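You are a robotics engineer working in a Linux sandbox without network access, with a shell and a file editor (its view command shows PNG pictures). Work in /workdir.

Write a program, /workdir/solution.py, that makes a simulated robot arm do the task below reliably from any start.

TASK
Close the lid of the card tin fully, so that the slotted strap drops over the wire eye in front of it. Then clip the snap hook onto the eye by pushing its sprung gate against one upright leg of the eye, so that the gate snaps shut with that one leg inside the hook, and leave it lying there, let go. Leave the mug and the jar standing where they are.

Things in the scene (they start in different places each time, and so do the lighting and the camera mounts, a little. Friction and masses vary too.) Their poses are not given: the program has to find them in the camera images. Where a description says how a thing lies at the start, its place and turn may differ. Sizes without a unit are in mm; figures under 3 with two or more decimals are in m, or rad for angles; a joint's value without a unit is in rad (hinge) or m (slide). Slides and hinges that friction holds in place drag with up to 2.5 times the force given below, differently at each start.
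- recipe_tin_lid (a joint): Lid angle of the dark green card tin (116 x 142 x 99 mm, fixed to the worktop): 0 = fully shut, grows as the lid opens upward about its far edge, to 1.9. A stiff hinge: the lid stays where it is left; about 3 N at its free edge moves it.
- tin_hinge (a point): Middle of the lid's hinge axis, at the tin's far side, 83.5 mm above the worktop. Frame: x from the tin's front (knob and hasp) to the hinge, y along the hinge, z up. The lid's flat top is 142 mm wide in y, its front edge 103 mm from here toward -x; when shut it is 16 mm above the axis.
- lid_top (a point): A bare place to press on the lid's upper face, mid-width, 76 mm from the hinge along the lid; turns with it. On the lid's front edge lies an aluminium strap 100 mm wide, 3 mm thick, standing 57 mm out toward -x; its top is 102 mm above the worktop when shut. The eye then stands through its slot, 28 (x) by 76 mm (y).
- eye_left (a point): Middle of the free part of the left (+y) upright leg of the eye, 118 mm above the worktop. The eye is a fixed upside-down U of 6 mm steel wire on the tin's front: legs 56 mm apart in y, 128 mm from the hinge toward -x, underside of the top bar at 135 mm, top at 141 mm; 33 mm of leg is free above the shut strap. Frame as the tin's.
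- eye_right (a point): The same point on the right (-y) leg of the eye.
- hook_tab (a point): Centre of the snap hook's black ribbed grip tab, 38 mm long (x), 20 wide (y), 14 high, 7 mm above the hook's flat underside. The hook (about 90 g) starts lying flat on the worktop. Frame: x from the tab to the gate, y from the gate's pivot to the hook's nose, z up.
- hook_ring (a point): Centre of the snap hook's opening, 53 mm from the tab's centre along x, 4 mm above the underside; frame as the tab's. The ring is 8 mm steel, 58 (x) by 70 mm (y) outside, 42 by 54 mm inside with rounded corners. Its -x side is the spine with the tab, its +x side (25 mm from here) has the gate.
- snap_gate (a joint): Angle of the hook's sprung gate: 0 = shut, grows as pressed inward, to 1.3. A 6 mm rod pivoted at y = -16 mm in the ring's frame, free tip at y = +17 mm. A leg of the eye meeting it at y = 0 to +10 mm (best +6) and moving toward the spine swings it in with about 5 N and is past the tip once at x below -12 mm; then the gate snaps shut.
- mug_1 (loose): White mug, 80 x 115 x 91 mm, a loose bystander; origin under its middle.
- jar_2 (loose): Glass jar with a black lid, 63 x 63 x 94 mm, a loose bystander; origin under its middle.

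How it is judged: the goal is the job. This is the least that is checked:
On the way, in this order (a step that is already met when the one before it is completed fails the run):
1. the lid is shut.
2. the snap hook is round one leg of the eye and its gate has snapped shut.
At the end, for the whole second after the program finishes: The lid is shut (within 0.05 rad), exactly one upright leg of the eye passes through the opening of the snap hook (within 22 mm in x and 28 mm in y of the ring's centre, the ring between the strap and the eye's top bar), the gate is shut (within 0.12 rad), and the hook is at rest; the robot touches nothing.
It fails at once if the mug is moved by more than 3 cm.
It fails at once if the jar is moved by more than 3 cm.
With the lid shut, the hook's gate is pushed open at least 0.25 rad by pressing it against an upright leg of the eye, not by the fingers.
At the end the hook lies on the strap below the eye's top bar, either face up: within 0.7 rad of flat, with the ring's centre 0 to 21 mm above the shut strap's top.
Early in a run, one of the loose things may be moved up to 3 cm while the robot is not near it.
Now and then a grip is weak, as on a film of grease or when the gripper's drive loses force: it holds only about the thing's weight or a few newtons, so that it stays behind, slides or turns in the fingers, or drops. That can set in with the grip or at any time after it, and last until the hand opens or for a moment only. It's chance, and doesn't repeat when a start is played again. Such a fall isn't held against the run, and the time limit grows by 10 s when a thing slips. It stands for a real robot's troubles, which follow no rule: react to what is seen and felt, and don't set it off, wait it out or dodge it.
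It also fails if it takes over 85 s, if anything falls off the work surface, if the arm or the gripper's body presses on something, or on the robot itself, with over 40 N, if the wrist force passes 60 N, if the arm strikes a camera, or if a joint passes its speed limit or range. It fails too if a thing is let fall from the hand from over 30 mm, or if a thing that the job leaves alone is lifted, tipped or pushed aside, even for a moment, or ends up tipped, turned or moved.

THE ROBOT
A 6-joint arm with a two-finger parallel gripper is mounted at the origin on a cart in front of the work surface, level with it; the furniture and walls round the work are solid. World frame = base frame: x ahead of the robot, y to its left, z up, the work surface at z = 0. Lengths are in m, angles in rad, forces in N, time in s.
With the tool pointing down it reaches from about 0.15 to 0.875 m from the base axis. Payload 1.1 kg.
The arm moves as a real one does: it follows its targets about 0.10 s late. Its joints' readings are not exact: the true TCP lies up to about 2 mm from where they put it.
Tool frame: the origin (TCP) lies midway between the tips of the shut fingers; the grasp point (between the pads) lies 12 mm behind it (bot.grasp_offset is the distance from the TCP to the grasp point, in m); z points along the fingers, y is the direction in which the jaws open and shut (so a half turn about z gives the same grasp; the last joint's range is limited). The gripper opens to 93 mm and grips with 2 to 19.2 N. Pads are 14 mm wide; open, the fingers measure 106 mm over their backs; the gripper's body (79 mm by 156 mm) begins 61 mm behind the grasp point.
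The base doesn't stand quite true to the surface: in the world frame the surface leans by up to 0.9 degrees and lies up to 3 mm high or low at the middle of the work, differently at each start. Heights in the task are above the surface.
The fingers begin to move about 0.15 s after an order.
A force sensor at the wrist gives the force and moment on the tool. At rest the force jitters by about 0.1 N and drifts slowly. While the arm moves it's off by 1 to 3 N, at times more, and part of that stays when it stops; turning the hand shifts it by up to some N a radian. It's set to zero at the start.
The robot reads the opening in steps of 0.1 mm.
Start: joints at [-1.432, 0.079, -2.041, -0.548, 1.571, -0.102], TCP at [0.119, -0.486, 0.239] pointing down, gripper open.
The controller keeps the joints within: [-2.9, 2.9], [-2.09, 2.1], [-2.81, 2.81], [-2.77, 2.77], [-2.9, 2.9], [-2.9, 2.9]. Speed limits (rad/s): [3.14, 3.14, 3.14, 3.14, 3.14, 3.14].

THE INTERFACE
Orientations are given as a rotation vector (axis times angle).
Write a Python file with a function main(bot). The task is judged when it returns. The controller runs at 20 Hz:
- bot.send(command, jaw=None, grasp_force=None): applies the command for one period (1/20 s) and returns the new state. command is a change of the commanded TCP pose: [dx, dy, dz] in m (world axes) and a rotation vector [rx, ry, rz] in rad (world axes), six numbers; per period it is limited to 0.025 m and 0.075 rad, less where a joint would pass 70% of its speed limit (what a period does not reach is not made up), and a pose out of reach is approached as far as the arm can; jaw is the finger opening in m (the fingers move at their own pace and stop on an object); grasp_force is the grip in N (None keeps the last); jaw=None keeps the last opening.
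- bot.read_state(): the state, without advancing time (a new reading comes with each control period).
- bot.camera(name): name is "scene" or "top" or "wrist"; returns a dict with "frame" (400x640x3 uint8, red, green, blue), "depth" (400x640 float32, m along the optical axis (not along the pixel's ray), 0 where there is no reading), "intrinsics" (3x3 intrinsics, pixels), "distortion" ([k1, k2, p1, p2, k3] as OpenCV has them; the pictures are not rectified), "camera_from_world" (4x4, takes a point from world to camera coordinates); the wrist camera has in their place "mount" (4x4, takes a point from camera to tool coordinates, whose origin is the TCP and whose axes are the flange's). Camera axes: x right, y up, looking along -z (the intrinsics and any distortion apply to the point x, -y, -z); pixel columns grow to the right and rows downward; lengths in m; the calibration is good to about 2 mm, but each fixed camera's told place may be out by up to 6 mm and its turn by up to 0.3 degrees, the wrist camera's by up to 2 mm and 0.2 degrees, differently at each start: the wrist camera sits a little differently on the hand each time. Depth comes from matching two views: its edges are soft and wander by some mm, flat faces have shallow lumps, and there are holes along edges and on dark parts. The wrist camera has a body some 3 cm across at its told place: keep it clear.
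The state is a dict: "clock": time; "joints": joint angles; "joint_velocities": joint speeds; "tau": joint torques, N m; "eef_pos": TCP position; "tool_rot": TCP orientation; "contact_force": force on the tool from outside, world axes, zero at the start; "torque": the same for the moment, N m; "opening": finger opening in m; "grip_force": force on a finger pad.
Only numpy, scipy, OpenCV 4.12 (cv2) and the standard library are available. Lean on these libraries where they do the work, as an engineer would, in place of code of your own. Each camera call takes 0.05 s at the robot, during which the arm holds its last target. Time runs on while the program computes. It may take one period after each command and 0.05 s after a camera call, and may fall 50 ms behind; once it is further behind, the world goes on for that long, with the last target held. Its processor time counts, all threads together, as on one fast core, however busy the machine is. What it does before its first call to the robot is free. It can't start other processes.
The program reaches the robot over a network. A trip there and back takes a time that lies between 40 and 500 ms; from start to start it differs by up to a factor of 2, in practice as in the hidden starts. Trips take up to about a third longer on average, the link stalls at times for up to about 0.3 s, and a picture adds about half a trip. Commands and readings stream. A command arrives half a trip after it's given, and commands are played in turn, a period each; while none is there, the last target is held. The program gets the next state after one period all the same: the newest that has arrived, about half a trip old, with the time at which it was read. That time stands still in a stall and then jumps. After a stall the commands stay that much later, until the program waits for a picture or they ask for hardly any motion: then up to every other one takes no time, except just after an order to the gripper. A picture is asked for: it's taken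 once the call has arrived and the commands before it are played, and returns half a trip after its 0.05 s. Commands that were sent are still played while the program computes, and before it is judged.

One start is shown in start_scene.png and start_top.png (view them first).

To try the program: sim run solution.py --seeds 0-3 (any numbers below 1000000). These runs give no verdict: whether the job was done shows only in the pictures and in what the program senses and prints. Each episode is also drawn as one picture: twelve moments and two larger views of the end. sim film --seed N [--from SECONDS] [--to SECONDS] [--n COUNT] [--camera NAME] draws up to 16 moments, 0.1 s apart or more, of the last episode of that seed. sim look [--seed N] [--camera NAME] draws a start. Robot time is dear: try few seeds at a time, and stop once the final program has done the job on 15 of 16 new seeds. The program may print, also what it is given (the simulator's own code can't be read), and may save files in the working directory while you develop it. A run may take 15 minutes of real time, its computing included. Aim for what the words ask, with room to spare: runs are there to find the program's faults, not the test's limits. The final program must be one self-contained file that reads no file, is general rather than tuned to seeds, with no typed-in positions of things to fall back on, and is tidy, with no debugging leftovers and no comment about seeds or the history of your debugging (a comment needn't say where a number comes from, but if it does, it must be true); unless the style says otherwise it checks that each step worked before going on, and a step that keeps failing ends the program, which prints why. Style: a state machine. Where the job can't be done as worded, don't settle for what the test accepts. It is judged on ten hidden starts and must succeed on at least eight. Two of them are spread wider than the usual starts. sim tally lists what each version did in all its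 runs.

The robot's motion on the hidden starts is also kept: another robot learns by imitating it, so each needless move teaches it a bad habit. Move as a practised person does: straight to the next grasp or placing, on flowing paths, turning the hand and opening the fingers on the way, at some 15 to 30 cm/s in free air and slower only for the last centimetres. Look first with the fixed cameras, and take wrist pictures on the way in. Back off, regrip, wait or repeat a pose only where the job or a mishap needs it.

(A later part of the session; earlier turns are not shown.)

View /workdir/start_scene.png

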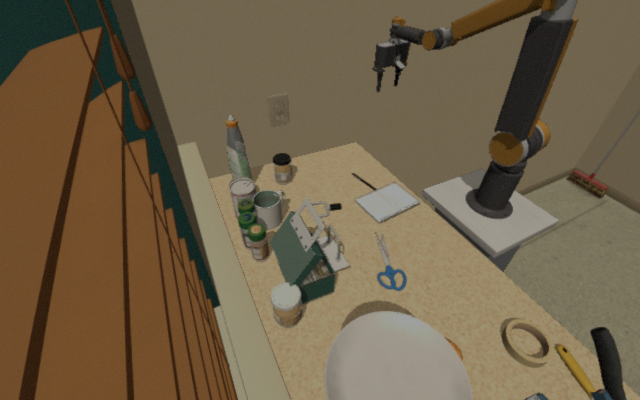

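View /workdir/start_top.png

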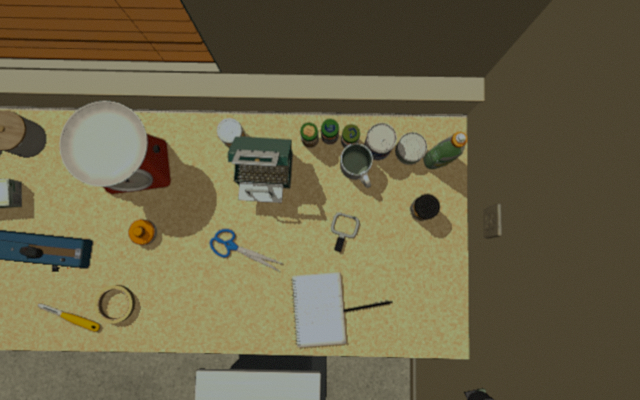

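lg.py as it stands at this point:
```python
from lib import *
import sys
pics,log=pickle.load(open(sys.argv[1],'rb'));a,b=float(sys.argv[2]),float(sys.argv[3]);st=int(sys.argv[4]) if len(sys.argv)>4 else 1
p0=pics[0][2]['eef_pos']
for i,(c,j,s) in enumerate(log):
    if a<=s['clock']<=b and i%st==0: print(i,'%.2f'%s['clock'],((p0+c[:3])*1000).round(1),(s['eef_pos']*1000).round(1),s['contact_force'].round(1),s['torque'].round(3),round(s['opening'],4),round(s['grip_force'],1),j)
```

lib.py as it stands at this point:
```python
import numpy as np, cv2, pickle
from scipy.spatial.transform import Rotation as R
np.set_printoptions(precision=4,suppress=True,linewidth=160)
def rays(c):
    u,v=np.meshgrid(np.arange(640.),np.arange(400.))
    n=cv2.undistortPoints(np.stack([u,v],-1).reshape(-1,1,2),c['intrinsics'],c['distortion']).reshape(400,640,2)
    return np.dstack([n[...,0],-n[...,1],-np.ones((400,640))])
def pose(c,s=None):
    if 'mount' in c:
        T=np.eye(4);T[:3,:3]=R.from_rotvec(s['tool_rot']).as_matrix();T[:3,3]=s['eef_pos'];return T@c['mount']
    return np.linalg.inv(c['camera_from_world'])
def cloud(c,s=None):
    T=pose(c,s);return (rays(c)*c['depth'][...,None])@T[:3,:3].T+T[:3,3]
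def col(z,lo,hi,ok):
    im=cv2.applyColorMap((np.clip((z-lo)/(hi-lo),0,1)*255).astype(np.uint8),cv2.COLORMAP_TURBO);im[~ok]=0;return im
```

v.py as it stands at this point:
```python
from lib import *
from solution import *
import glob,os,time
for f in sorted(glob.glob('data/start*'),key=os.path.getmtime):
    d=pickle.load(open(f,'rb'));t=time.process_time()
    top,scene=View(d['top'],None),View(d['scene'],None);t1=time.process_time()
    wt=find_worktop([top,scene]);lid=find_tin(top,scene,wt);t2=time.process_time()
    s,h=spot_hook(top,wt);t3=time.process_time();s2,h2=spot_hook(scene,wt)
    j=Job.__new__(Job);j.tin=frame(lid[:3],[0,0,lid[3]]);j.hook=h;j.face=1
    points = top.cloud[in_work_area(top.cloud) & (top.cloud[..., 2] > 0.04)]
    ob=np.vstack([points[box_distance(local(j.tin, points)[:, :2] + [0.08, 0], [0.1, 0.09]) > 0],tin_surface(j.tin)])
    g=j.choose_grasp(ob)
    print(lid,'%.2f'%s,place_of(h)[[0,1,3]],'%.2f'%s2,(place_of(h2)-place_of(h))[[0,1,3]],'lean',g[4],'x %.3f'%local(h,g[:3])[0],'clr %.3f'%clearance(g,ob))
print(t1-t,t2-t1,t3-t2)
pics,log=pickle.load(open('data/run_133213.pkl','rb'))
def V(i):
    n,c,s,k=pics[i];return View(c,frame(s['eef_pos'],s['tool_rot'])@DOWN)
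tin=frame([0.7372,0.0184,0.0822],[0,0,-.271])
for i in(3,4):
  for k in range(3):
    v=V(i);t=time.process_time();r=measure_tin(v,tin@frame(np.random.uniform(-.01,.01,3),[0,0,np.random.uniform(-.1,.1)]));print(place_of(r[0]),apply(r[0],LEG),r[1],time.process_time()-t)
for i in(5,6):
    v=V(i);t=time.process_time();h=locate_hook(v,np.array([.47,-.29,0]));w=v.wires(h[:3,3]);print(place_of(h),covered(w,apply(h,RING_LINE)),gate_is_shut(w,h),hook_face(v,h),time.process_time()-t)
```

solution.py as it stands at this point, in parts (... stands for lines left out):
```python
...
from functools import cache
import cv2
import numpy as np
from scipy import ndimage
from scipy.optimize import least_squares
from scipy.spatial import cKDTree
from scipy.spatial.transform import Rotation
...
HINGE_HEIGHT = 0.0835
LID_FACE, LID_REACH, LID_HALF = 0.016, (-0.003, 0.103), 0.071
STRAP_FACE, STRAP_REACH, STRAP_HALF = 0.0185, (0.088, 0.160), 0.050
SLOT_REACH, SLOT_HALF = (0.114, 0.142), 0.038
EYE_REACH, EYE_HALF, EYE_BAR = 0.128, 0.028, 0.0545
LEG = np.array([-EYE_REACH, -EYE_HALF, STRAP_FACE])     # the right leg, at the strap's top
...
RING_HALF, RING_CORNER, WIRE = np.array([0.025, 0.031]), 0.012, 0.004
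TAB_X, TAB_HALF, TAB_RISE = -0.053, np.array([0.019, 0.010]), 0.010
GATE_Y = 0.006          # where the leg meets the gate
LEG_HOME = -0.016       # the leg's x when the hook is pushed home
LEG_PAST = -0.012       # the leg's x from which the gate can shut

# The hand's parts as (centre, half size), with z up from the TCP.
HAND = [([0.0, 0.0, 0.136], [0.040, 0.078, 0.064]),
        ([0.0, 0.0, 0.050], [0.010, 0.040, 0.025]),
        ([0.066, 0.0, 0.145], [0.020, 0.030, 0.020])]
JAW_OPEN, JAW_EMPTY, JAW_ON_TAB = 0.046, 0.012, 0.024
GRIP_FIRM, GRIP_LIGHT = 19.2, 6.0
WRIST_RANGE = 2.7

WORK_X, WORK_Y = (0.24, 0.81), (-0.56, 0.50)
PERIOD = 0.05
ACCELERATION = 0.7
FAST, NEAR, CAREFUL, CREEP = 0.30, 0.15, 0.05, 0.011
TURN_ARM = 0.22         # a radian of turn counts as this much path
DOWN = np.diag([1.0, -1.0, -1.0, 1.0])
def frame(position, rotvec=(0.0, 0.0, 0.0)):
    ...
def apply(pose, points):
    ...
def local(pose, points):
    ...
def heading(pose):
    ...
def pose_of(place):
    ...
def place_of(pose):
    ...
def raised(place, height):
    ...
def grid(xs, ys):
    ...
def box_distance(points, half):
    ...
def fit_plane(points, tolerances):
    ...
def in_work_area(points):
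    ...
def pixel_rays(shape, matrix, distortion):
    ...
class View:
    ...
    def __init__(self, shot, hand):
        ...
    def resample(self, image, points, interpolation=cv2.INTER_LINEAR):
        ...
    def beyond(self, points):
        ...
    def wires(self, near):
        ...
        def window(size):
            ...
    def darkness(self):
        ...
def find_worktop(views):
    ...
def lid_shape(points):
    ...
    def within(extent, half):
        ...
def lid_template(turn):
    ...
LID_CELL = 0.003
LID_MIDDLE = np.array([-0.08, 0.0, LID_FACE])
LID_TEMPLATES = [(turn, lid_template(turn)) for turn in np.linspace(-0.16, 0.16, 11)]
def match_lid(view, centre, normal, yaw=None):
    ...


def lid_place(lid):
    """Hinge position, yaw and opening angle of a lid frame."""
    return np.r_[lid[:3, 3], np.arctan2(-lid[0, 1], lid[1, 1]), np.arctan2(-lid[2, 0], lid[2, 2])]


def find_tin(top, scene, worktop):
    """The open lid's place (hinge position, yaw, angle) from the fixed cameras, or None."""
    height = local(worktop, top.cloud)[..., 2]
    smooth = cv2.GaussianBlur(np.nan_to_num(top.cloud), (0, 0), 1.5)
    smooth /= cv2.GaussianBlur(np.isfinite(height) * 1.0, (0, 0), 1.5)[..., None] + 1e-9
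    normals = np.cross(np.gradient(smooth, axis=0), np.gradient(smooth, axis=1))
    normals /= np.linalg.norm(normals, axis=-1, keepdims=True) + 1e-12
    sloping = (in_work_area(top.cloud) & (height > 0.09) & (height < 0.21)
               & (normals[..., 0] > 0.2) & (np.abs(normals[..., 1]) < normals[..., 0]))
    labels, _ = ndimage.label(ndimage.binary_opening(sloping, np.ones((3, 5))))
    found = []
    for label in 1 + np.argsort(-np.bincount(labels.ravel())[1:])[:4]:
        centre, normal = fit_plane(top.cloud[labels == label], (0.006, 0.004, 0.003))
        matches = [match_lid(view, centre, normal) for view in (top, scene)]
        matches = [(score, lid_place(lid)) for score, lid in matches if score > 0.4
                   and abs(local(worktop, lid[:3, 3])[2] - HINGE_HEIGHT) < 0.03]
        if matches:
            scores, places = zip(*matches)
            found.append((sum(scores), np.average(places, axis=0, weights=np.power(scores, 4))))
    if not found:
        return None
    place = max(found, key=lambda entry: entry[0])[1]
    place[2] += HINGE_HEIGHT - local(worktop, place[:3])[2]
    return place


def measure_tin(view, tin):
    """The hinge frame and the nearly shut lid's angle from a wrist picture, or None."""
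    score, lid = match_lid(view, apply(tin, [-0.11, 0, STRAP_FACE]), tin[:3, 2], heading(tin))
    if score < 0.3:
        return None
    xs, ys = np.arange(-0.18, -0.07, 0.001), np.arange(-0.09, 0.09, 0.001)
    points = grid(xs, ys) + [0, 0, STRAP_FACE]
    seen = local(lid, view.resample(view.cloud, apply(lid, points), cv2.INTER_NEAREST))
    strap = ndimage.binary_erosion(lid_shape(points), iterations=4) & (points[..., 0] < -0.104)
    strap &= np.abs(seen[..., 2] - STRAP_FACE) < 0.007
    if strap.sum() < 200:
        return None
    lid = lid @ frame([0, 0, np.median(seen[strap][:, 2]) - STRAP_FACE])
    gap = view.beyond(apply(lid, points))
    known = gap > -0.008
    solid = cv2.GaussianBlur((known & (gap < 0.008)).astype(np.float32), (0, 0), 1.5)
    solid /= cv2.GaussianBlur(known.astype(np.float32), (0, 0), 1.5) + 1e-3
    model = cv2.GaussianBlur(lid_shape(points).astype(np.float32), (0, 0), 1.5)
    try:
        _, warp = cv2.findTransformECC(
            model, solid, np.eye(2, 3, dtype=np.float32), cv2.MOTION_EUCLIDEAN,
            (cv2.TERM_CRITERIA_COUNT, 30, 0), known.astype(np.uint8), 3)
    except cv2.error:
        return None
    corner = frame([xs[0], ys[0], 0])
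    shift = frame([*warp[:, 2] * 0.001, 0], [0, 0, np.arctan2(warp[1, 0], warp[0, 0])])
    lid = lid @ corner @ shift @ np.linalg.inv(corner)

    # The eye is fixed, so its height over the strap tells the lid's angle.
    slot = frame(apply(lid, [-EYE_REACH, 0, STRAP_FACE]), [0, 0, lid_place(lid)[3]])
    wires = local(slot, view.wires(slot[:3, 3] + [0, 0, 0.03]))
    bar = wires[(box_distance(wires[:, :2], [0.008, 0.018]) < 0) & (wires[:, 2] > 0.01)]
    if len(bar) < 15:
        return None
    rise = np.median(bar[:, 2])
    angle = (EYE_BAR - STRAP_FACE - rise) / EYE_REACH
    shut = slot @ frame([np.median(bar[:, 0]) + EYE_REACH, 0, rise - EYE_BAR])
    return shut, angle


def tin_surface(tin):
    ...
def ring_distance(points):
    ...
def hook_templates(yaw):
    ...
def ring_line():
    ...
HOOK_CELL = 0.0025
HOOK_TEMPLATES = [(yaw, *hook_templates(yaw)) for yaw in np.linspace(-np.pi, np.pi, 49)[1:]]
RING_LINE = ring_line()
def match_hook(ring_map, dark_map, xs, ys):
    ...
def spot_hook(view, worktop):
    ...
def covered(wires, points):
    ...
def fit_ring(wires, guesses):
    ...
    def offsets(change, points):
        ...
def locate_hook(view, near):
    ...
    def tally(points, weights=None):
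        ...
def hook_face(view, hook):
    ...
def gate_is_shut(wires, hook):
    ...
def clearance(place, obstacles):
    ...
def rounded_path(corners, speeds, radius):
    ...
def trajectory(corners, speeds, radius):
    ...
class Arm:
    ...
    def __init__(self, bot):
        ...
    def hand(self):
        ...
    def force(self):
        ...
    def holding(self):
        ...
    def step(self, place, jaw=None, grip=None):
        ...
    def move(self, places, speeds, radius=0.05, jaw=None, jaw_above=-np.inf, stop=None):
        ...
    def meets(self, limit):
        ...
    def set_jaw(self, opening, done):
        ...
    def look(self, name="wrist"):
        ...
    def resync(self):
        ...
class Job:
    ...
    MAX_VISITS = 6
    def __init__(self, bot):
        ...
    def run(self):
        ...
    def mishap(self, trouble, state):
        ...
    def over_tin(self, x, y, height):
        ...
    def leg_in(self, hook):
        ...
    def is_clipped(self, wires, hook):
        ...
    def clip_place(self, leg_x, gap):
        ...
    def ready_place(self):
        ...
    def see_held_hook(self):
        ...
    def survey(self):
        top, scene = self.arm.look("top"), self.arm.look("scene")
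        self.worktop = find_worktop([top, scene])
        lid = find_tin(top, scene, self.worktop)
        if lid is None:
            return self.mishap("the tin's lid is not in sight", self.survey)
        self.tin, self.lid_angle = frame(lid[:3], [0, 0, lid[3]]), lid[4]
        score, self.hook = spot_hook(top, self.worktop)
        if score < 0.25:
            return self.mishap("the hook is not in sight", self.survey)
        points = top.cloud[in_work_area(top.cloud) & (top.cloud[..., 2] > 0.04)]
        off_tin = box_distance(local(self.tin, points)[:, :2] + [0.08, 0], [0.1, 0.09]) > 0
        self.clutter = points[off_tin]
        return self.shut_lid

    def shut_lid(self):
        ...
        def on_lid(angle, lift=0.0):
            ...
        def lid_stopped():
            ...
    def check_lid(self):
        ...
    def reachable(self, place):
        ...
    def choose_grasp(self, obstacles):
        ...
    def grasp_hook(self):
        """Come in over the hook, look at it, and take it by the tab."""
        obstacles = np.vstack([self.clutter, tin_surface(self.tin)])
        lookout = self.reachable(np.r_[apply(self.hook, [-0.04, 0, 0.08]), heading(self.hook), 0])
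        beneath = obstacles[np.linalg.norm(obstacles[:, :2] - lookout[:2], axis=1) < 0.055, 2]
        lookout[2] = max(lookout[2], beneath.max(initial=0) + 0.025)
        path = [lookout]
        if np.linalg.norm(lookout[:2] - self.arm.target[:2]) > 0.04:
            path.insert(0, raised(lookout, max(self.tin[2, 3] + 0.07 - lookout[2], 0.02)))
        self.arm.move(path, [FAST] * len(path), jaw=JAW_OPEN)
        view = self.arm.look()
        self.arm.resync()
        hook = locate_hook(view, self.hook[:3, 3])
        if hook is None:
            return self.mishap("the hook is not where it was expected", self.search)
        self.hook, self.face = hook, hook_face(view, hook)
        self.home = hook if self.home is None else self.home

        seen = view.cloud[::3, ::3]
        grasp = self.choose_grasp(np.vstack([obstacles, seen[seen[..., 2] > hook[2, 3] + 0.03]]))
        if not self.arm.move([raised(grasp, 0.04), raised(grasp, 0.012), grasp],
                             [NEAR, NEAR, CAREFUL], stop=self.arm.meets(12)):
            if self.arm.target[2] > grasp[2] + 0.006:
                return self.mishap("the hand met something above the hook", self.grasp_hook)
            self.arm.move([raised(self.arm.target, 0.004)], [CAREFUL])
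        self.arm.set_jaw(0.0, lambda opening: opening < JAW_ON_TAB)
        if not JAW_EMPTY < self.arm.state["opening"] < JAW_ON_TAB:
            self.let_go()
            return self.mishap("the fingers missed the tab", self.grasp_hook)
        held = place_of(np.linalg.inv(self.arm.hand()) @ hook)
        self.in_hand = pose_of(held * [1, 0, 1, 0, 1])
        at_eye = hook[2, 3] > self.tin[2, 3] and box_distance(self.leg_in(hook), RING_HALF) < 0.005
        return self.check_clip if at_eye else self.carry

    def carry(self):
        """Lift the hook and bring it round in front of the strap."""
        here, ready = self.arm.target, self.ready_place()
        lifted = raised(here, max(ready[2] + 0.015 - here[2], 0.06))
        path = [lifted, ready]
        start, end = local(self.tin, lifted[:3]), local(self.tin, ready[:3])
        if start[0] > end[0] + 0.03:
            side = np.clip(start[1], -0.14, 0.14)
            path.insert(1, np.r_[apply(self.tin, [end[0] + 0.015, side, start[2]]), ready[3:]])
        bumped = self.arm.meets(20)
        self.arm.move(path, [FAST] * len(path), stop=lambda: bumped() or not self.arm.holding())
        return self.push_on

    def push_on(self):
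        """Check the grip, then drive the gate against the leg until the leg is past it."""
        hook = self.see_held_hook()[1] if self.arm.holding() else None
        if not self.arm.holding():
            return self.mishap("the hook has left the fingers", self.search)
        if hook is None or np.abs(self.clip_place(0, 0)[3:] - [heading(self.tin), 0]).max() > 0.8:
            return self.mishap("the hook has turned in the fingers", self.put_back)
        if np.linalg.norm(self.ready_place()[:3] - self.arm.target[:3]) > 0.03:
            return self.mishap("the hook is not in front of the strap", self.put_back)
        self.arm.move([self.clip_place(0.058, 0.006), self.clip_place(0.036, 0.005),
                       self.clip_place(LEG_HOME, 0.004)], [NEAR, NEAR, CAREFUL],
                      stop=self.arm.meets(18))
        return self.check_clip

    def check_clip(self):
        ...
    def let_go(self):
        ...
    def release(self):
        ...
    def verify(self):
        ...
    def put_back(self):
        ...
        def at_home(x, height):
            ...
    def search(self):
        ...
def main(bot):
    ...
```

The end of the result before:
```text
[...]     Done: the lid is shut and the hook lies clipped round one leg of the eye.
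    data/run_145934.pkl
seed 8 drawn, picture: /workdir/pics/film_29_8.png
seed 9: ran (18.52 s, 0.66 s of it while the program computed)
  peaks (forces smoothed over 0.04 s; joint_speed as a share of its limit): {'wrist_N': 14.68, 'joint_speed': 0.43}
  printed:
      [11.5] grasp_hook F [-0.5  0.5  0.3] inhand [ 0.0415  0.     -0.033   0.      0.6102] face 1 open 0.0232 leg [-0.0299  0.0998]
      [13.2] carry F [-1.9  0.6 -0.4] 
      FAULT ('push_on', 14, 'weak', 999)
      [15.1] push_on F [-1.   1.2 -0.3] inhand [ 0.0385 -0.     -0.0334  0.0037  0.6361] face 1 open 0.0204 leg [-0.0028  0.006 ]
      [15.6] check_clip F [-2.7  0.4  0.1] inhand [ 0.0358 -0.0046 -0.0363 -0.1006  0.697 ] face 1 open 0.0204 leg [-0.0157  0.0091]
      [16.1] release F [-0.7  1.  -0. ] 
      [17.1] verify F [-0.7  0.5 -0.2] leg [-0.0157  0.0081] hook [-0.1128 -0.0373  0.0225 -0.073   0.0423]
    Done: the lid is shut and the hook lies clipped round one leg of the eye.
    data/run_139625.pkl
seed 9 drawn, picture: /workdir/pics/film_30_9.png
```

```bash
cd /workdir; python3 lg.py data/run_145934.pkl 12 13.2; echo; python3 lg.py data/run_145934.pkl 17.3 18.3;echo;  python3 lg.py data/run_145934.pkl 22.4 23.4; echo; python3 lg.py data/run_139625.pkl 10.6 12.2;  sim film --seed 9 --from 9 --to 13 --n 8
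```

View /workdir/pics/film_30_9.png

```text
195 12.04 [ 557.  -208.7    5.3] [ 557.2 -208.8    9.2] [ 1.6 -0.1 -0.4] [ 0.003 -0.    -0.008] 0.046 0.0 None
196 12.08 [ 557.  -208.7    5.3] [ 557.1 -208.8    7.6] [ 1.8  0.2 -0.6] [ 0.006 -0.014 -0.012] 0.046 0.0 None
197 12.13 [ 557.  -208.7    5.3] [ 556.9 -208.7    6.2] [ 0.9  0.1 -0.2] [ 0.01  -0.002 -0.015] 0.046 0.0 None
198 12.20 [ 557.  -208.7    5.3] [ 556.9 -208.7    5.7] [ 1. -0. -0.] [ 0.016 -0.009 -0.017] 0.046 0.0 None
199 12.25 [ 557.  -208.7    5.3] [ 557.1 -208.8    5.8] [ 1.3 -0.3  0.2] [ 0.007 -0.01  -0.022] 0.0396 0.0 None
200 12.28 [ 557.  -208.7    5.3] [ 557.1 -208.8    5.8] [ 1.2 -0.1  0.3] [ 0.021 -0.011 -0.011] 0.032 0.0 None
201 12.33 [ 557.  -208.7    5.3] [ 557.2 -208.8    5.8] [1.6 1.4 0.6] [ 0.126 -0.056 -0.06 ] 0.0198 19.4 None
202 12.38 [ 557.  -208.7    6.1] [ 557.2 -208.8    5.8] [ 1.4 -0.2  0.1] [-0.     0.004 -0.013] 0.0197 19.2 None
203 12.46 [ 557.  -208.7    8.4] [ 557.2 -208.8    5.8] [ 1.3 -0.   0.1] [ 0.002  0.    -0.013] 0.0197 19.2 None
204 12.51 [ 557.  -208.7   12.3] [ 557.2 -208.8    5.8] [ 1.3 -0.1  0.1] [ 0.008 -0.006 -0.022] 0.0197 19.2 None
205 12.55 [ 557.  -208.7   17.9] [ 557.2 -208.8    5.8] [ 1.1 -0.1  0.2] [-0.008  0.004 -0.028] 0.0198 10.8 None
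206 12.60 [ 557.  -208.7   24.9] [ 557.2 -208.8    5.8] [ 1.2 -0.2  0.1] [-0.014  0.006 -0.029] 0.0199 3.2 None
207 12.63 [ 557.  -208.7   33.6] [ 557.2 -208.8    5.8] [ 1.2 -0.1  0.1] [-0.013  0.006 -0.026] 0.0199 2.8 None
208 12.68 [ 557.  -208.7   43.8] [ 557.2 -208.8    5.8] [ 1.1 -0.2  0. ] [-0.012  0.006 -0.034] 0.0199 2.7 None
209 12.74 [ 557.  -208.7   55.6] [ 557.2 -208.8    5.8] [ 1.3 -0.1  0.1] [-0.008  0.002 -0.028] 0.0199 2.7 None
210 12.80 [ 557.  -208.7   68.6] [ 557.2 -208.8    5.8] [ 1.4 -0.3  0.3] [-0.02  -0.019 -0.023] 0.0199 2.7 None
211 12.85 [ 557.  -208.7   80.6] [ 556.8 -208.6    6.1] [ 1.4 -0.3 -0.6] [ 0.001 -0.01  -0.012] 0.0199 2.7 None
212 12.89 [ 556.7 -208.2   91.6] [ 556.8 -208.6    7.7] [ 1.6 -0.1 -1.3] [ 0.01  -0.015 -0.022] 0.0199 2.7 None
213 12.94 [ 555.7 -206.4  102.3] [ 556.9 -208.7   11.5] [ 1.8  0.1 -1.5] [ 0.009 -0.016 -0.031] 0.0198 2.6 None
214 13.00 [ 553.7 -202.9  112.3] [ 557.  -208.7   18.2] [ 1.6 -0.6 -1.4] [-0.008 -0.016 -0.017] 0.008 0.0 None
215 13.05 [ 553.7 -202.9  113. ] [ 557.1 -208.8   25.7] [ 1.5 -1.1 -1.2] [-0.001 -0.008 -0.024] 0.0028 0.0 0.046
216 13.07 [ 553.7 -202.9  115. ] [ 557.1 -208.8   28.6] [ 2.  -0.3 -0.8] [ 0.    -0.003 -0.021] 0.002 0.0 None
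217 13.12 [ 553.7 -202.9  118.3] [ 557.2 -208.8   38. ] [ 2.3  0.4 -0.9] [ 0.005 -0.008 -0.021] 0.0007 0.0 None
218 13.17 [ 553.7 -202.9  122.9] [ 557.1 -208.7   48.7] [ 2.1  0.2 -1.1] [ 0.001 -0.012 -0.019] 0.0005 0.0 None

275 17.31 [ 556.7 -208.4    5.4] [ 556.3 -208.4    5.6] [ 1.2 -0.1  0. ] [ 0.002 -0.005 -0.017] 0.0449 0.0 None
276 17.34 [ 556.7 -208.4    5.4] [ 556.5 -208.5    5.7] [1.3 0.1 0.2] [ 0.01  -0.006 -0.017] 0.0396 0.0 None
277 17.39 [ 556.7 -208.4    5.4] [ 556.6 -208.5    5.8] [ 1.3  0.  -0. ] [ 0.005 -0.008 -0.018] 0.0276 0.0 None
278 17.46 [ 556.7 -208.4    5.4] [ 556.6 -208.5    5.8] [ 1.2  0.  -0.1] [ 0.011  0.004 -0.015] 0.0197 19.2 None
279 17.51 [ 556.7 -208.4    6.2] [ 556.6 -208.6    5.8] [ 1.2  0.  -0.1] [ 0.022  0.002 -0.014] 0.0197 19.2 None
280 17.52 [ 556.7 -208.4    8.7] [ 556.6 -208.5    5.8] [ 1.3  0.  -0.2] [ 0.023 -0.001 -0.014] 0.0197 19.2 None
281 17.57 [ 556.7 -208.4   12.8] [ 556.6 -208.5    5.8] [ 1.2  0.  -0.2] [ 0.016  0.    -0.019] 0.0197 19.2 None
282 17.60 [ 556.7 -208.4   18.6] [ 556.6 -208.5    5.8] [ 1.2  0.  -0.1] [ 0.014  0.01  -0.012] 0.0197 19.2 None
283 17.60 [ 556.7 -208.4   26.1] [ 556.6 -208.5    5.8] [ 1.2  0.  -0.1] [ 0.014  0.01  -0.012] 0.0197 19.2 None
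284 17.73 [ 556.7 -208.4   35.2] [ 556.6 -208.5    5.8] [ 1.3  0.  -0.2] [ 0.016 -0.005 -0.012] 0.0199 1.8 None
285 17.80 [ 556.7 -208.4   46. ] [ 556.6 -208.5    5.8] [ 1.3  0.1 -0.2] [ 0.018 -0.012 -0.008] 0.0199 1.8 None
286 17.85 [ 556.7 -208.4   58.4] [ 556.6 -208.6    5.8] [ 1.3  0.1 -0.1] [ 0.012 -0.016 -0.007] 0.0199 1.8 None
287 17.88 [ 556.7 -208.4   71.7] [ 556.6 -208.5    5.8] [1.4 0.  0. ] [ 0.005 -0.046 -0.013] 0.0199 1.8 None
288 17.93 [ 556.7 -208.3   83.5] [ 556.4 -208.4    6. ] [ 1.2 -0.3 -0.6] [ 0.012 -0.027 -0.014] 0.0199 1.8 None
289 17.97 [ 556.2 -207.5   94.8] [ 556.2 -208.4    6.8] [ 1.6 -0.2 -0.8] [ 0.031 -0.012 -0.014] 0.0199 1.8 None
290 17.99 [ 554.8 -205.1  105.6] [ 556.3 -208.4    8. ] [ 1.3  0.  -0.8] [ 0.027 -0.016 -0.017] 0.0199 1.8 None
291 18.04 [ 552.3 -200.8  115.4] [ 556.6 -208.5   12.2] [ 1.7  0.3 -0.8] [-0.005 -0.014 -0.027] 0.0198 1.7 None
292 18.13 [ 548.6 -194.3  123.1] [ 556.9 -208.7   24.4] [ 0.8  0.2 -0.7] [-0.004 -0.01  -0.014] 0.0035 0.0 None
293 18.18 [ 548.6 -194.3  123.7] [ 557.  -208.7   31.7] [1.6 0.3 0.3] [-0.003 -0.027 -0.02 ] 0.0014 0.0 0.046
294 18.23 [ 548.6 -194.3  125.5] [ 557.  -208.7   41.9] [ 1.7 -1.2 -0.5] [-0.007 -0.02  -0.023] 0.0005 0.0 None

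351 22.41 [ 557.1 -207.5    5.4] [ 556.7 -207.5    5.6] [ 1.2  0.1 -0.1] [ 0.006 -0.003 -0.028] 0.0456 0.0 None
352 22.46 [ 557.1 -207.5    5.4] [ 556.9 -207.6    5.7] [ 1.4  0.1 -0.1] [ 0.007 -0.013 -0.026] 0.0379 0.0 None
353 22.50 [ 557.1 -207.5    5.4] [ 557.  -207.7    5.8] [ 1.4  0.1 -0.2] [ 0.004 -0.013 -0.025] 0.0276 0.0 None
354 22.55 [ 557.1 -207.5    5.4] [ 557.  -207.7    5.8] [ 1.4  0.5 -0.4] [ 0.02  -0.02  -0.023] 0.0197 19.2 None
355 22.61 [ 557.1 -207.5    6.2] [ 557.  -207.7    5.8] [ 1.3  0.  -0.2] [ 0.008  0.    -0.014] 0.0197 19.2 None
356 22.66 [ 557.1 -207.5    8.5] [ 557.  -207.7    5.8] [ 1.3  0.1 -0.2] [ 0.002  0.004 -0.024] 0.0197 19.2 None
357 22.73 [ 557.1 -207.5   12.5] [ 557.  -207.7    5.8] [ 1.2 -0.  -0.1] [ 0.011 -0.002 -0.024] 0.0197 19.2 None
358 22.77 [ 557.1 -207.5   18. ] [ 557.  -207.7    5.8] [ 1.3  0.  -0.2] [ 0.005  0.002 -0.028] 0.0197 19.2 None
359 22.82 [ 557.1 -207.5   25.1] [ 557.  -207.7    5.8] [ 1.3  0.1 -0.2] [ 0.008 -0.01  -0.014] 0.0197 19.2 None
360 22.87 [ 557.1 -207.5   33.8] [ 557.  -207.7    5.8] [ 1.2  0.1 -0.3] [ 0.002 -0.001 -0.023] 0.0197 19.2 None
361 22.91 [ 557.1 -207.5   44. ] [ 557.  -207.7    5.8] [ 1.2  0.2 -0.1] [ 0.007 -0.001 -0.017] 0.0197 19.2 None
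362 22.98 [ 557.1 -207.5   55.8] [ 556.7 -207.5    6.1] [ 1.4  0.2 -1.4] [ 0.003 -0.01  -0.014] 0.0197 19.2 None
363 23.02 [ 557.1 -207.5   68.8] [ 556.6 -207.5    8. ] [ 1.4  0.4 -2.3] [ 0.031  0.031 -0.012] 0.0197 19.2 None
364 23.07 [ 557.1 -207.5   80.7] [ 556.9 -207.6   10.6] [ 1.   0.1 -1.8] [ 0.014  0.024 -0.02 ] 0.0197 19.2 None
365 23.12 [ 556.8 -207.    91.7] [ 557.  -207.7   14.8] [ 1.1 -0.1 -1.5] [ 0.025  0.016 -0.023] 0.0197 19.2 None
366 23.17 [ 555.7 -205.2  102.5] [ 556.9 -207.7   20.7] [ 0.5 -0.4 -1.5] [ 0.024  0.023 -0.02 ] 0.0197 19.2 None
367 23.22 [ 553.7 -201.6  112.5] [ 557.  -207.7   28.5] [ 0.8 -0.2 -1.4] [ 0.029  0.027 -0.026] 0.0197 19.2 None
368 23.26 [ 550.4 -196.   120.7] [ 557.  -207.7   36.3] [ 1.   0.7 -1. ] [ 0.026  0.011 -0.016] 0.0197 19.2 None
369 23.31 [ 546.2 -188.8  126.5] [ 557.  -207.7   46.8] [ 1.5 -1.  -1.5] [ 0.012  0.014 -0.021] 0.0197 19.2 None
370 23.36 [ 541.5 -180.6  129.7] [ 556.6 -207.5   58.4] [ 1.  -0.9 -1.8] [ 0.028  0.029 -0.022] 0.0197 19.2 None

176 10.60 [ 447.  -189.4   44.1] [ 448.  -190.8   59.7] [-0.4  0.8 -0.1] [ 0.076  0.203 -0.004] 0.046 0.0 None
177 10.65 [ 447.  -189.3   37.8] [ 448.  -190.4   57.8] [-0.2  0.5 -1.1] [ 0.071  0.204 -0.01 ] 0.046 0.0 None
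178 10.70 [ 447.  -189.3   31.3] [ 447.9 -190.    55.8] [-0.7  0.8 -0.6] [ 0.078  0.226 -0.008] 0.046 0.0 None
179 10.75 [ 447.  -189.3   26. ] [ 447.9 -189.6   53.3] [-0.2  0.3  0.9] [ 0.068  0.202 -0.002] 0.046 0.0 None
180 10.80 [ 447.  -189.3   22.3] [ 447.2 -188.9   49.4] [-0.8  0.7  0.1] [0.092 0.245 0.002] 0.046 0.0 None
181 10.84 [ 447.  -189.3   19.9] [ 446.8 -188.6   45. ] [-0.3  0.3  0.9] [0.092 0.256 0.003] 0.046 0.0 None
182 10.89 [ 447.  -189.3   17.5] [ 446.6 -188.3   38.9] [0.3 0.2 0.2] [ 0.094  0.268 -0.01 ] 0.046 0.0 None
183 10.94 [ 447.  -189.3   15.1] [ 446.4 -188.1   32.7] [ 0.1  0.2 -0.3] [ 0.086  0.273 -0.004] 0.046 0.0 None
184 10.97 [ 447.  -189.3   12.7] [ 446.4 -188.1   29.9] [-0.4  0.6  0.6] [ 0.098  0.264 -0.006] 0.046 0.0 None
185 11.03 [ 447.  -189.3   10.6] [ 446.3 -188.    24.5] [-0.7  0.9 -0.7] [ 0.097  0.268 -0.003] 0.046 0.0 None
186 11.09 [ 447.  -189.3    9.8] [ 446.5 -188.    20.4] [-0.8  1.3  0.5] [0.091 0.273 0.005] 0.046 0.0 None
187 11.12 [ 447.  -189.3    9.8] [ 446.6 -188.1   19.3] [-0.8  0.9  0.6] [0.091 0.265 0.002] 0.046 0.0 0.0
188 11.17 [ 447.  -189.3    9.8] [ 446.8 -188.5   17.3] [-0.6  0.6  0.6] [ 0.086  0.252 -0.004] 0.046 0.0 None
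189 11.24 [ 447.  -189.3    9.8] [ 447.1 -188.9   14.2] [ 0.1  0.4 -0. ] [0.095 0.251 0.006] 0.046 0.0 None
190 11.30 [ 447.  -189.3    9.8] [ 447.  -189.    11.9] [-0.3  0.6  0. ] [ 0.096  0.266 -0.   ] 0.046 0.0 None
191 11.35 [ 447.  -189.3    9.8] [ 446.9 -189.1   10.7] [-0.5  0.7 -0.4] [ 0.098  0.265 -0.005] 0.046 0.0 None
192 11.40 [ 447.  -189.3    9.8] [ 446.9 -189.2   10.3] [-0.4  0.6  0. ] [0.095 0.257 0.   ] 0.046 0.0 None
193 11.44 [ 447.  -189.3    9.8] [ 447.  -189.3   10.3] [-0.4  0.6  0.3] [ 0.099  0.263 -0.016] 0.0426 0.0 None
194 11.48 [ 447.  -189.3    9.8] [ 447.  -189.3   10.4] [-0.4  0.5  0.3] [ 0.093  0.262 -0.003] 0.0339 0.0 None
195 11.53 [ 447.  -189.3    9.8] [ 447.  -189.4   10.4] [-0.5  0.5  0.3] [ 0.097  0.259 -0.006] 0.0232 0.0 None
196 11.57 [ 447.  -189.3   10.6] [ 447.  -189.4   10.4] [-0.6  0.6 -0. ] [ 0.083  0.278 -0.002] 0.0195 19.2 None
197 11.62 [ 447.  -189.3   12.9] [ 447.  -189.4   10.4] [-0.6  0.7 -0.1] [0.095 0.278 0.002] 0.0195 19.2 None
198 11.68 [ 447.  -189.3   16.8] [ 447.  -189.4   10.4] [-0.5  0.8 -0.1] [0.105 0.282 0.001] 0.0195 19.2 None
199 11.75 [ 447.  -189.3   22.3] [ 447.  -189.4   10.4] [-0.5  0.7 -0.1] [0.114 0.29  0.018] 0.0195 19.2 None
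200 11.79 [ 447.  -189.3   29.3] [ 447.  -189.4   10.4] [-0.5  0.7 -0.1] [0.11  0.285 0.009] 0.0195 19.2 None
201 11.84 [ 447.  -189.3   37.9] [ 447.1 -189.5   10.5] [-0.5  0.5 -0.6] [0.105 0.297 0.012] 0.0195 19.2 None
202 11.87 [ 447.  -189.3   48.1] [ 447.  -189.5   10.9] [-0.4  0.3 -0.4] [0.096 0.32  0.003] 0.0195 19.2 None
203 11.95 [ 447.  -189.3   59.8] [ 446.7 -189.3   15.1] [-0.1  0.8 -1.6] [0.142 0.42  0.002] 0.0195 19.2 None
204 12.00 [ 447.  -189.3   72.8] [ 446.6 -189.2   20.1] [-0.   0.5 -0.2] [ 0.133  0.404 -0.004] 0.0195 19.2 None
205 12.03 [ 447.  -189.3   84.8] [ 446.6 -189.3   24.4] [-0.6  0.2 -1. ] [ 0.132  0.401 -0.005] 0.0195 19.2 None
206 12.10 [ 446.8 -189.3   95.6] [ 446.7 -189.3   34.8] [-1.1  1.7 -2.3] [ 0.133  0.404 -0.004] 0.0195 19.2 None
207 12.12 [ 445.8 -189.3  106.2] [ 446.7 -189.3   37.9] [-0.9  1.9 -2.9] [ 0.129  0.408 -0.005] 0.0195 19.2 None
208 12.12 [ 443.6 -189.5  116.1] [ 446.7 -189.3   37.9] [-0.9  1.9 -2.9] [ 0.129  0.408 -0.005] 0.0195 19.2 None
picture: /workdir/pics/part_1_9.png
```

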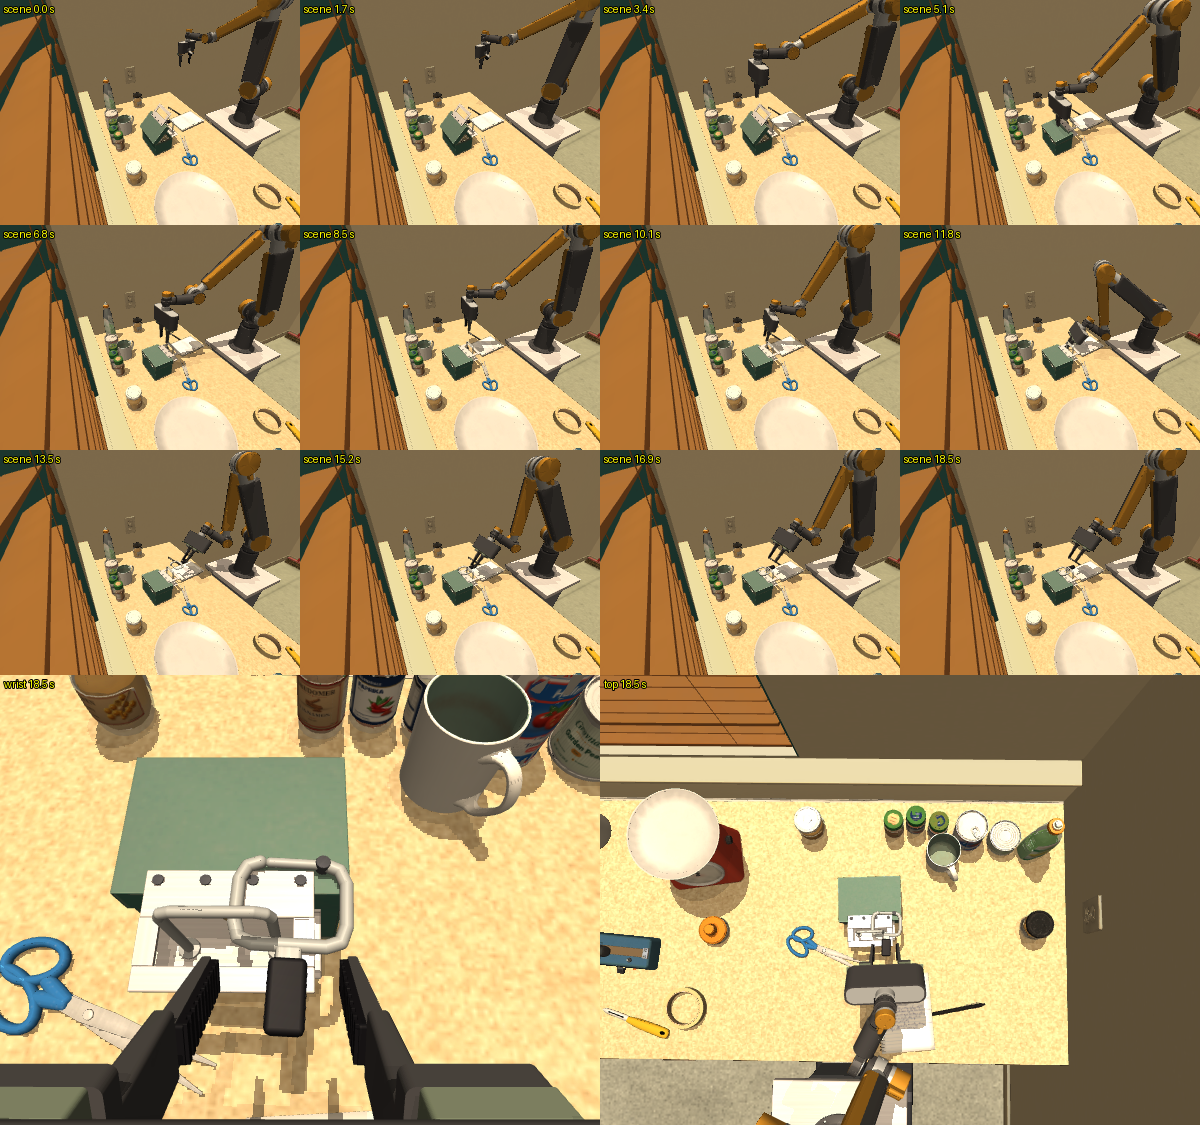

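```bash
cd /workdir; python3 - <<'E'
s=open('solution.py').read()
a=s.index("def find_tin(");b=s.index("def measure_tin")
s=s[:a]+'''def sloping_patches(view, worktop):
    """Planes (centre, normal) of the largest faces that slope like an open lid."""
    cloud = view.cloud
    height = local(worktop, cloud)[..., 2]
    smooth = cv2.GaussianBlur(np.nan_to_num(cloud), (0, 0), 1.5)
    smooth /= cv2.GaussianBlur(np.isfinite(height) * 1.0, (0, 0), 1.5)[..., None] + 1e-9
    normals = np.cross(np.gradient(smooth, axis=0), np.gradient(smooth, axis=1))
    normals /= np.linalg.norm(normals, axis=-1, keepdims=True) + 1e-12
    sloping = (in_work_area(cloud) & (height > 0.09) & (height < 0.21)
               & (normals[..., 0] > 0.18) & (np.abs(normals[..., 1]) < normals[..., 0]))
    labels, _ = ndimage.label(ndimage.binary_opening(sloping, np.ones((3, 5))))
    largest = 1 + np.argsort(-np.bincount(labels.ravel())[1:])[:4]
    return [fit_plane(cloud[labels == label], (0.006, 0.004, 0.003)) for label in largest]


def find_tin(views, worktop):
    """The open lid's place (hinge position, yaw, angle) from the fixed cameras, or None."""
    best, best_score = None, 0.45
    for centre, normal in (patch for view in views for patch in sloping_patches(view, worktop)):
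        matches = [match_lid(view, centre, normal) for view in views]
        matches = [(score, lid_place(lid)) for score, lid in matches if score > 0.4
                   and abs(local(worktop, lid[:3, 3])[2] - HINGE_HEIGHT) < 0.03]
        scores = np.array([score for score, _ in matches])
        if scores.sum() > best_score:
            best_score = scores.sum()
            best = np.average([place for _, place in matches], axis=0, weights=scores ** 4)
            best[2] += HINGE_HEIGHT - local(worktop, best[:3])[2]
        if best_score > 1.15:
            break
    return best


'''+s[b:]
s=s.replace("find_tin(top, scene, self.worktop)","find_tin([scene, top], self.worktop)")
s=s.replace("JAW_OPEN, JAW_EMPTY, JAW_ON_TAB = 0.046, 0.012, 0.024","JAW_OPEN, JAW_EMPTY, JAW_ON_TAB = 0.046, 0.005, (0.016, 0.024)")
s=s.replace("lambda opening: opening < JAW_ON_TAB)","lambda opening: opening < JAW_ON_TAB[1])")
s=s.replace('''if not JAW_EMPTY < self.arm.state["opening"] < JAW_ON_TAB:''','''if not JAW_ON_TAB[0] < self.arm.state["opening"] < JAW_ON_TAB[1]:''')
s=s.replace('''or not self.arm.holding())
        return self.push_on
''','''or not self.arm.holding())
        if not self.arm.holding() and self.arm.state["eef_pos"][2] < here[2] + 0.05:
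            return self.mishap("the hook stayed behind", self.grasp_hook)
        return self.push_on
''')
s=s.replace('''        if np.linalg.norm(self.ready_place()''','''        if self.arm.state["grip_force"] < GRIP_FIRM / 2:
            return self.mishap("the grip is weak", self.put_back)
        if np.linalg.norm(self.ready_place()''')
open('solution.py','w').write(s)
E
cat > v.py <<'E'
from lib import *
from solution import *
import glob,os,time
for f in sorted(glob.glob('data/start*'),key=os.path.getmtime):
    d=pickle.load(open(f,'rb'))
    top,scene=View(d['top'],None),View(d['scene'],None)
    wt=find_worktop([top,scene]);t=time.process_time();a=find_tin([scene,top],wt);t=time.process_time()-t
    print(a,find_tin([scene],wt)-a,find_tin([top],wt)-a,'%.2f'%t)
pics,log=pickle.load(open('data/run_139625.pkl','rb'))
def V(i):
    n,c,s,k=pics[i];return View(c,frame(s['eef_pos'],s['tool_rot'])@DOWN)
top=V(0);wt=find_worktop([top,V(1)]);l=find_tin([V(1),top],wt);t0=frame(l[:3],[0,0,l[3]]);tin=measure_tin(V(2),t0)[0];v=V(3);h=locate_hook(v,np.array([.48,-.2,0]))
p = top.cloud[in_work_area(top.cloud) & (top.cloud[..., 2] > 0.04)];cl=p[box_distance(local(t0, p)[:, :2] + [0.08, 0], [0.1, 0.09]) > 0]
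seen = v.cloud[::3, ::3];seen=seen[seen[..., 2] > h[2, 3] + 0.03]
for lean in (0,-.2,-.4,-.6):
  for al in (.008,0,-.008):
    pl=np.r_[apply(h,[TAB_X+al,0,-.001]),heading(h),lean];print(lean,al,np.array([clearance(pl,o) for o in (cl,tin_surface(tin),seen)]))
E
python3 v.py
```

```text
[ 0.7354  0.0225  0.0844 -0.2497  0.5721] [-0.0023  0.0041  0.      0.0216 -0.0055] [ 0.005  -0.0086 -0.0001 -0.0655  0.0074] 0.25
[0.7172 0.1366 0.0815 0.3656 0.6402] [ 0.0024 -0.001  -0.      0.0087  0.0122] [-0.0049  0.0013  0.0001 -0.0032 -0.0211] 0.16
[ 0.6466 -0.0292  0.0846 -0.2393  0.6144] [ 0.0008  0.0058  0.      0.0328 -0.0025] [ 0.0001 -0.0082  0.     -0.0352 -0.0001] 0.16
[ 0.7358  0.0011  0.0861 -0.0511  0.5877] [-0.0036 -0.0005  0.     -0.0006 -0.0054] [ 0.0048 -0.0027 -0.     -0.0527  0.0151] 0.22
[ 0.7036  0.125   0.0844 -0.1672  0.7385] [ 0.0029 -0.0021 -0.     -0.0053 -0.0099] [-0.0058 -0.001   0.     -0.0214  0.0225] 0.24
[ 0.703   0.1166  0.0815 -0.0054  0.9716] [ 0.0018  0.0022 -0.      0.0126 -0.0065] [-0.0026 -0.0015  0.     -0.0099  0.0129] 0.17
[0.746  0.039  0.0827 0.3161 0.5119] [ 0.0004  0.0031  0.      0.0163 -0.0024] [-0.001  -0.0084 -0.     -0.0595  0.0108] 0.17
[0.6951 0.1317 0.0891 0.3561 0.7144] [-0.0019 -0.0002 -0.     -0.0063  0.0039] [ 0.004   0.0043  0.0001  0.0551 -0.0175] 0.17
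[ 0.6197 -0.056   0.0835  0.05    0.8616] [-0.0039  0.0013  0.     -0.0098  0.0017] [ 0.0042  0.0015 -0.      0.029   0.0144] 0.18
[ 0.727   0.0255  0.0838 -0.1611  0.5324] [-0.0005  0.0033 -0.      0.0313  0.    ] [-0.0014 -0.011   0.     -0.145  -0.0004] 0.18
[ 0.7119  0.0727  0.0857 -0.3996  0.4846] [-0.0004  0.0025  0.      0.0044  0.0061] [-0.0001 -0.0057 -0.0001 -0.0221 -0.0103] 0.18
[ 0.6735 -0.0852  0.0837 -0.2114  0.8925] [ 0.0019  0.0002  0.     -0.0106 -0.0023] [-0.0011 -0.0006 -0.      0.0071 -0.0086] 0.18
[0.731  0.129  0.0844 0.313  0.7128] [-0.0023  0.0015 -0.      0.0033 -0.0006] [ 0.003  -0.0008  0.     -0.0053  0.0029] 0.18
[ 0.7371  0.012   0.0854 -0.1244  0.7059] [-0.0037  0.0024  0.     -0.0002  0.0177] [ 0.0047 -0.007  -0.0001 -0.0082 -0.0256] 0.23
[0.6925 0.0994 0.0835 0.1045 0.7758] [ 0.0011 -0.0006  0.      0.0014 -0.0135] [-0.0021  0.0006 -0.     -0.0031  0.0249] 0.19
[ 0.7433  0.0209  0.084  -0.0114  0.9671] [ 0.0032 -0.0008 -0.     -0.0042 -0.0223] [-0.005   0.0004 -0.      0.0163  0.0149] 0.23
0 0.008 [ 0.1268 -0.0039 -0.0033]
0 0 [ 0.1338 -0.0039 -0.0033]
0 -0.008 [ 0.1411 -0.0039 -0.0033]
-0.2 0.008 [ 0.1442 -0.0039 -0.0033]
-0.2 0 [ 0.1516 -0.0035 -0.0027]
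-0.2 -0.008 [ 0.1589 -0.0026  0.0031]
-0.4 0.008 [ 0.1591 -0.002   0.0051]
-0.4 0 [0.1663 0.0012 0.0078]
-0.4 -0.008 [0.1738 0.0059 0.0089]
-0.6 0.008 [0.1742 0.0062 0.0101]
-0.6 0 [0.1816 0.0122 0.0146]
-0.6 -0.008 [0.1892 0.0187 0.0195]
```

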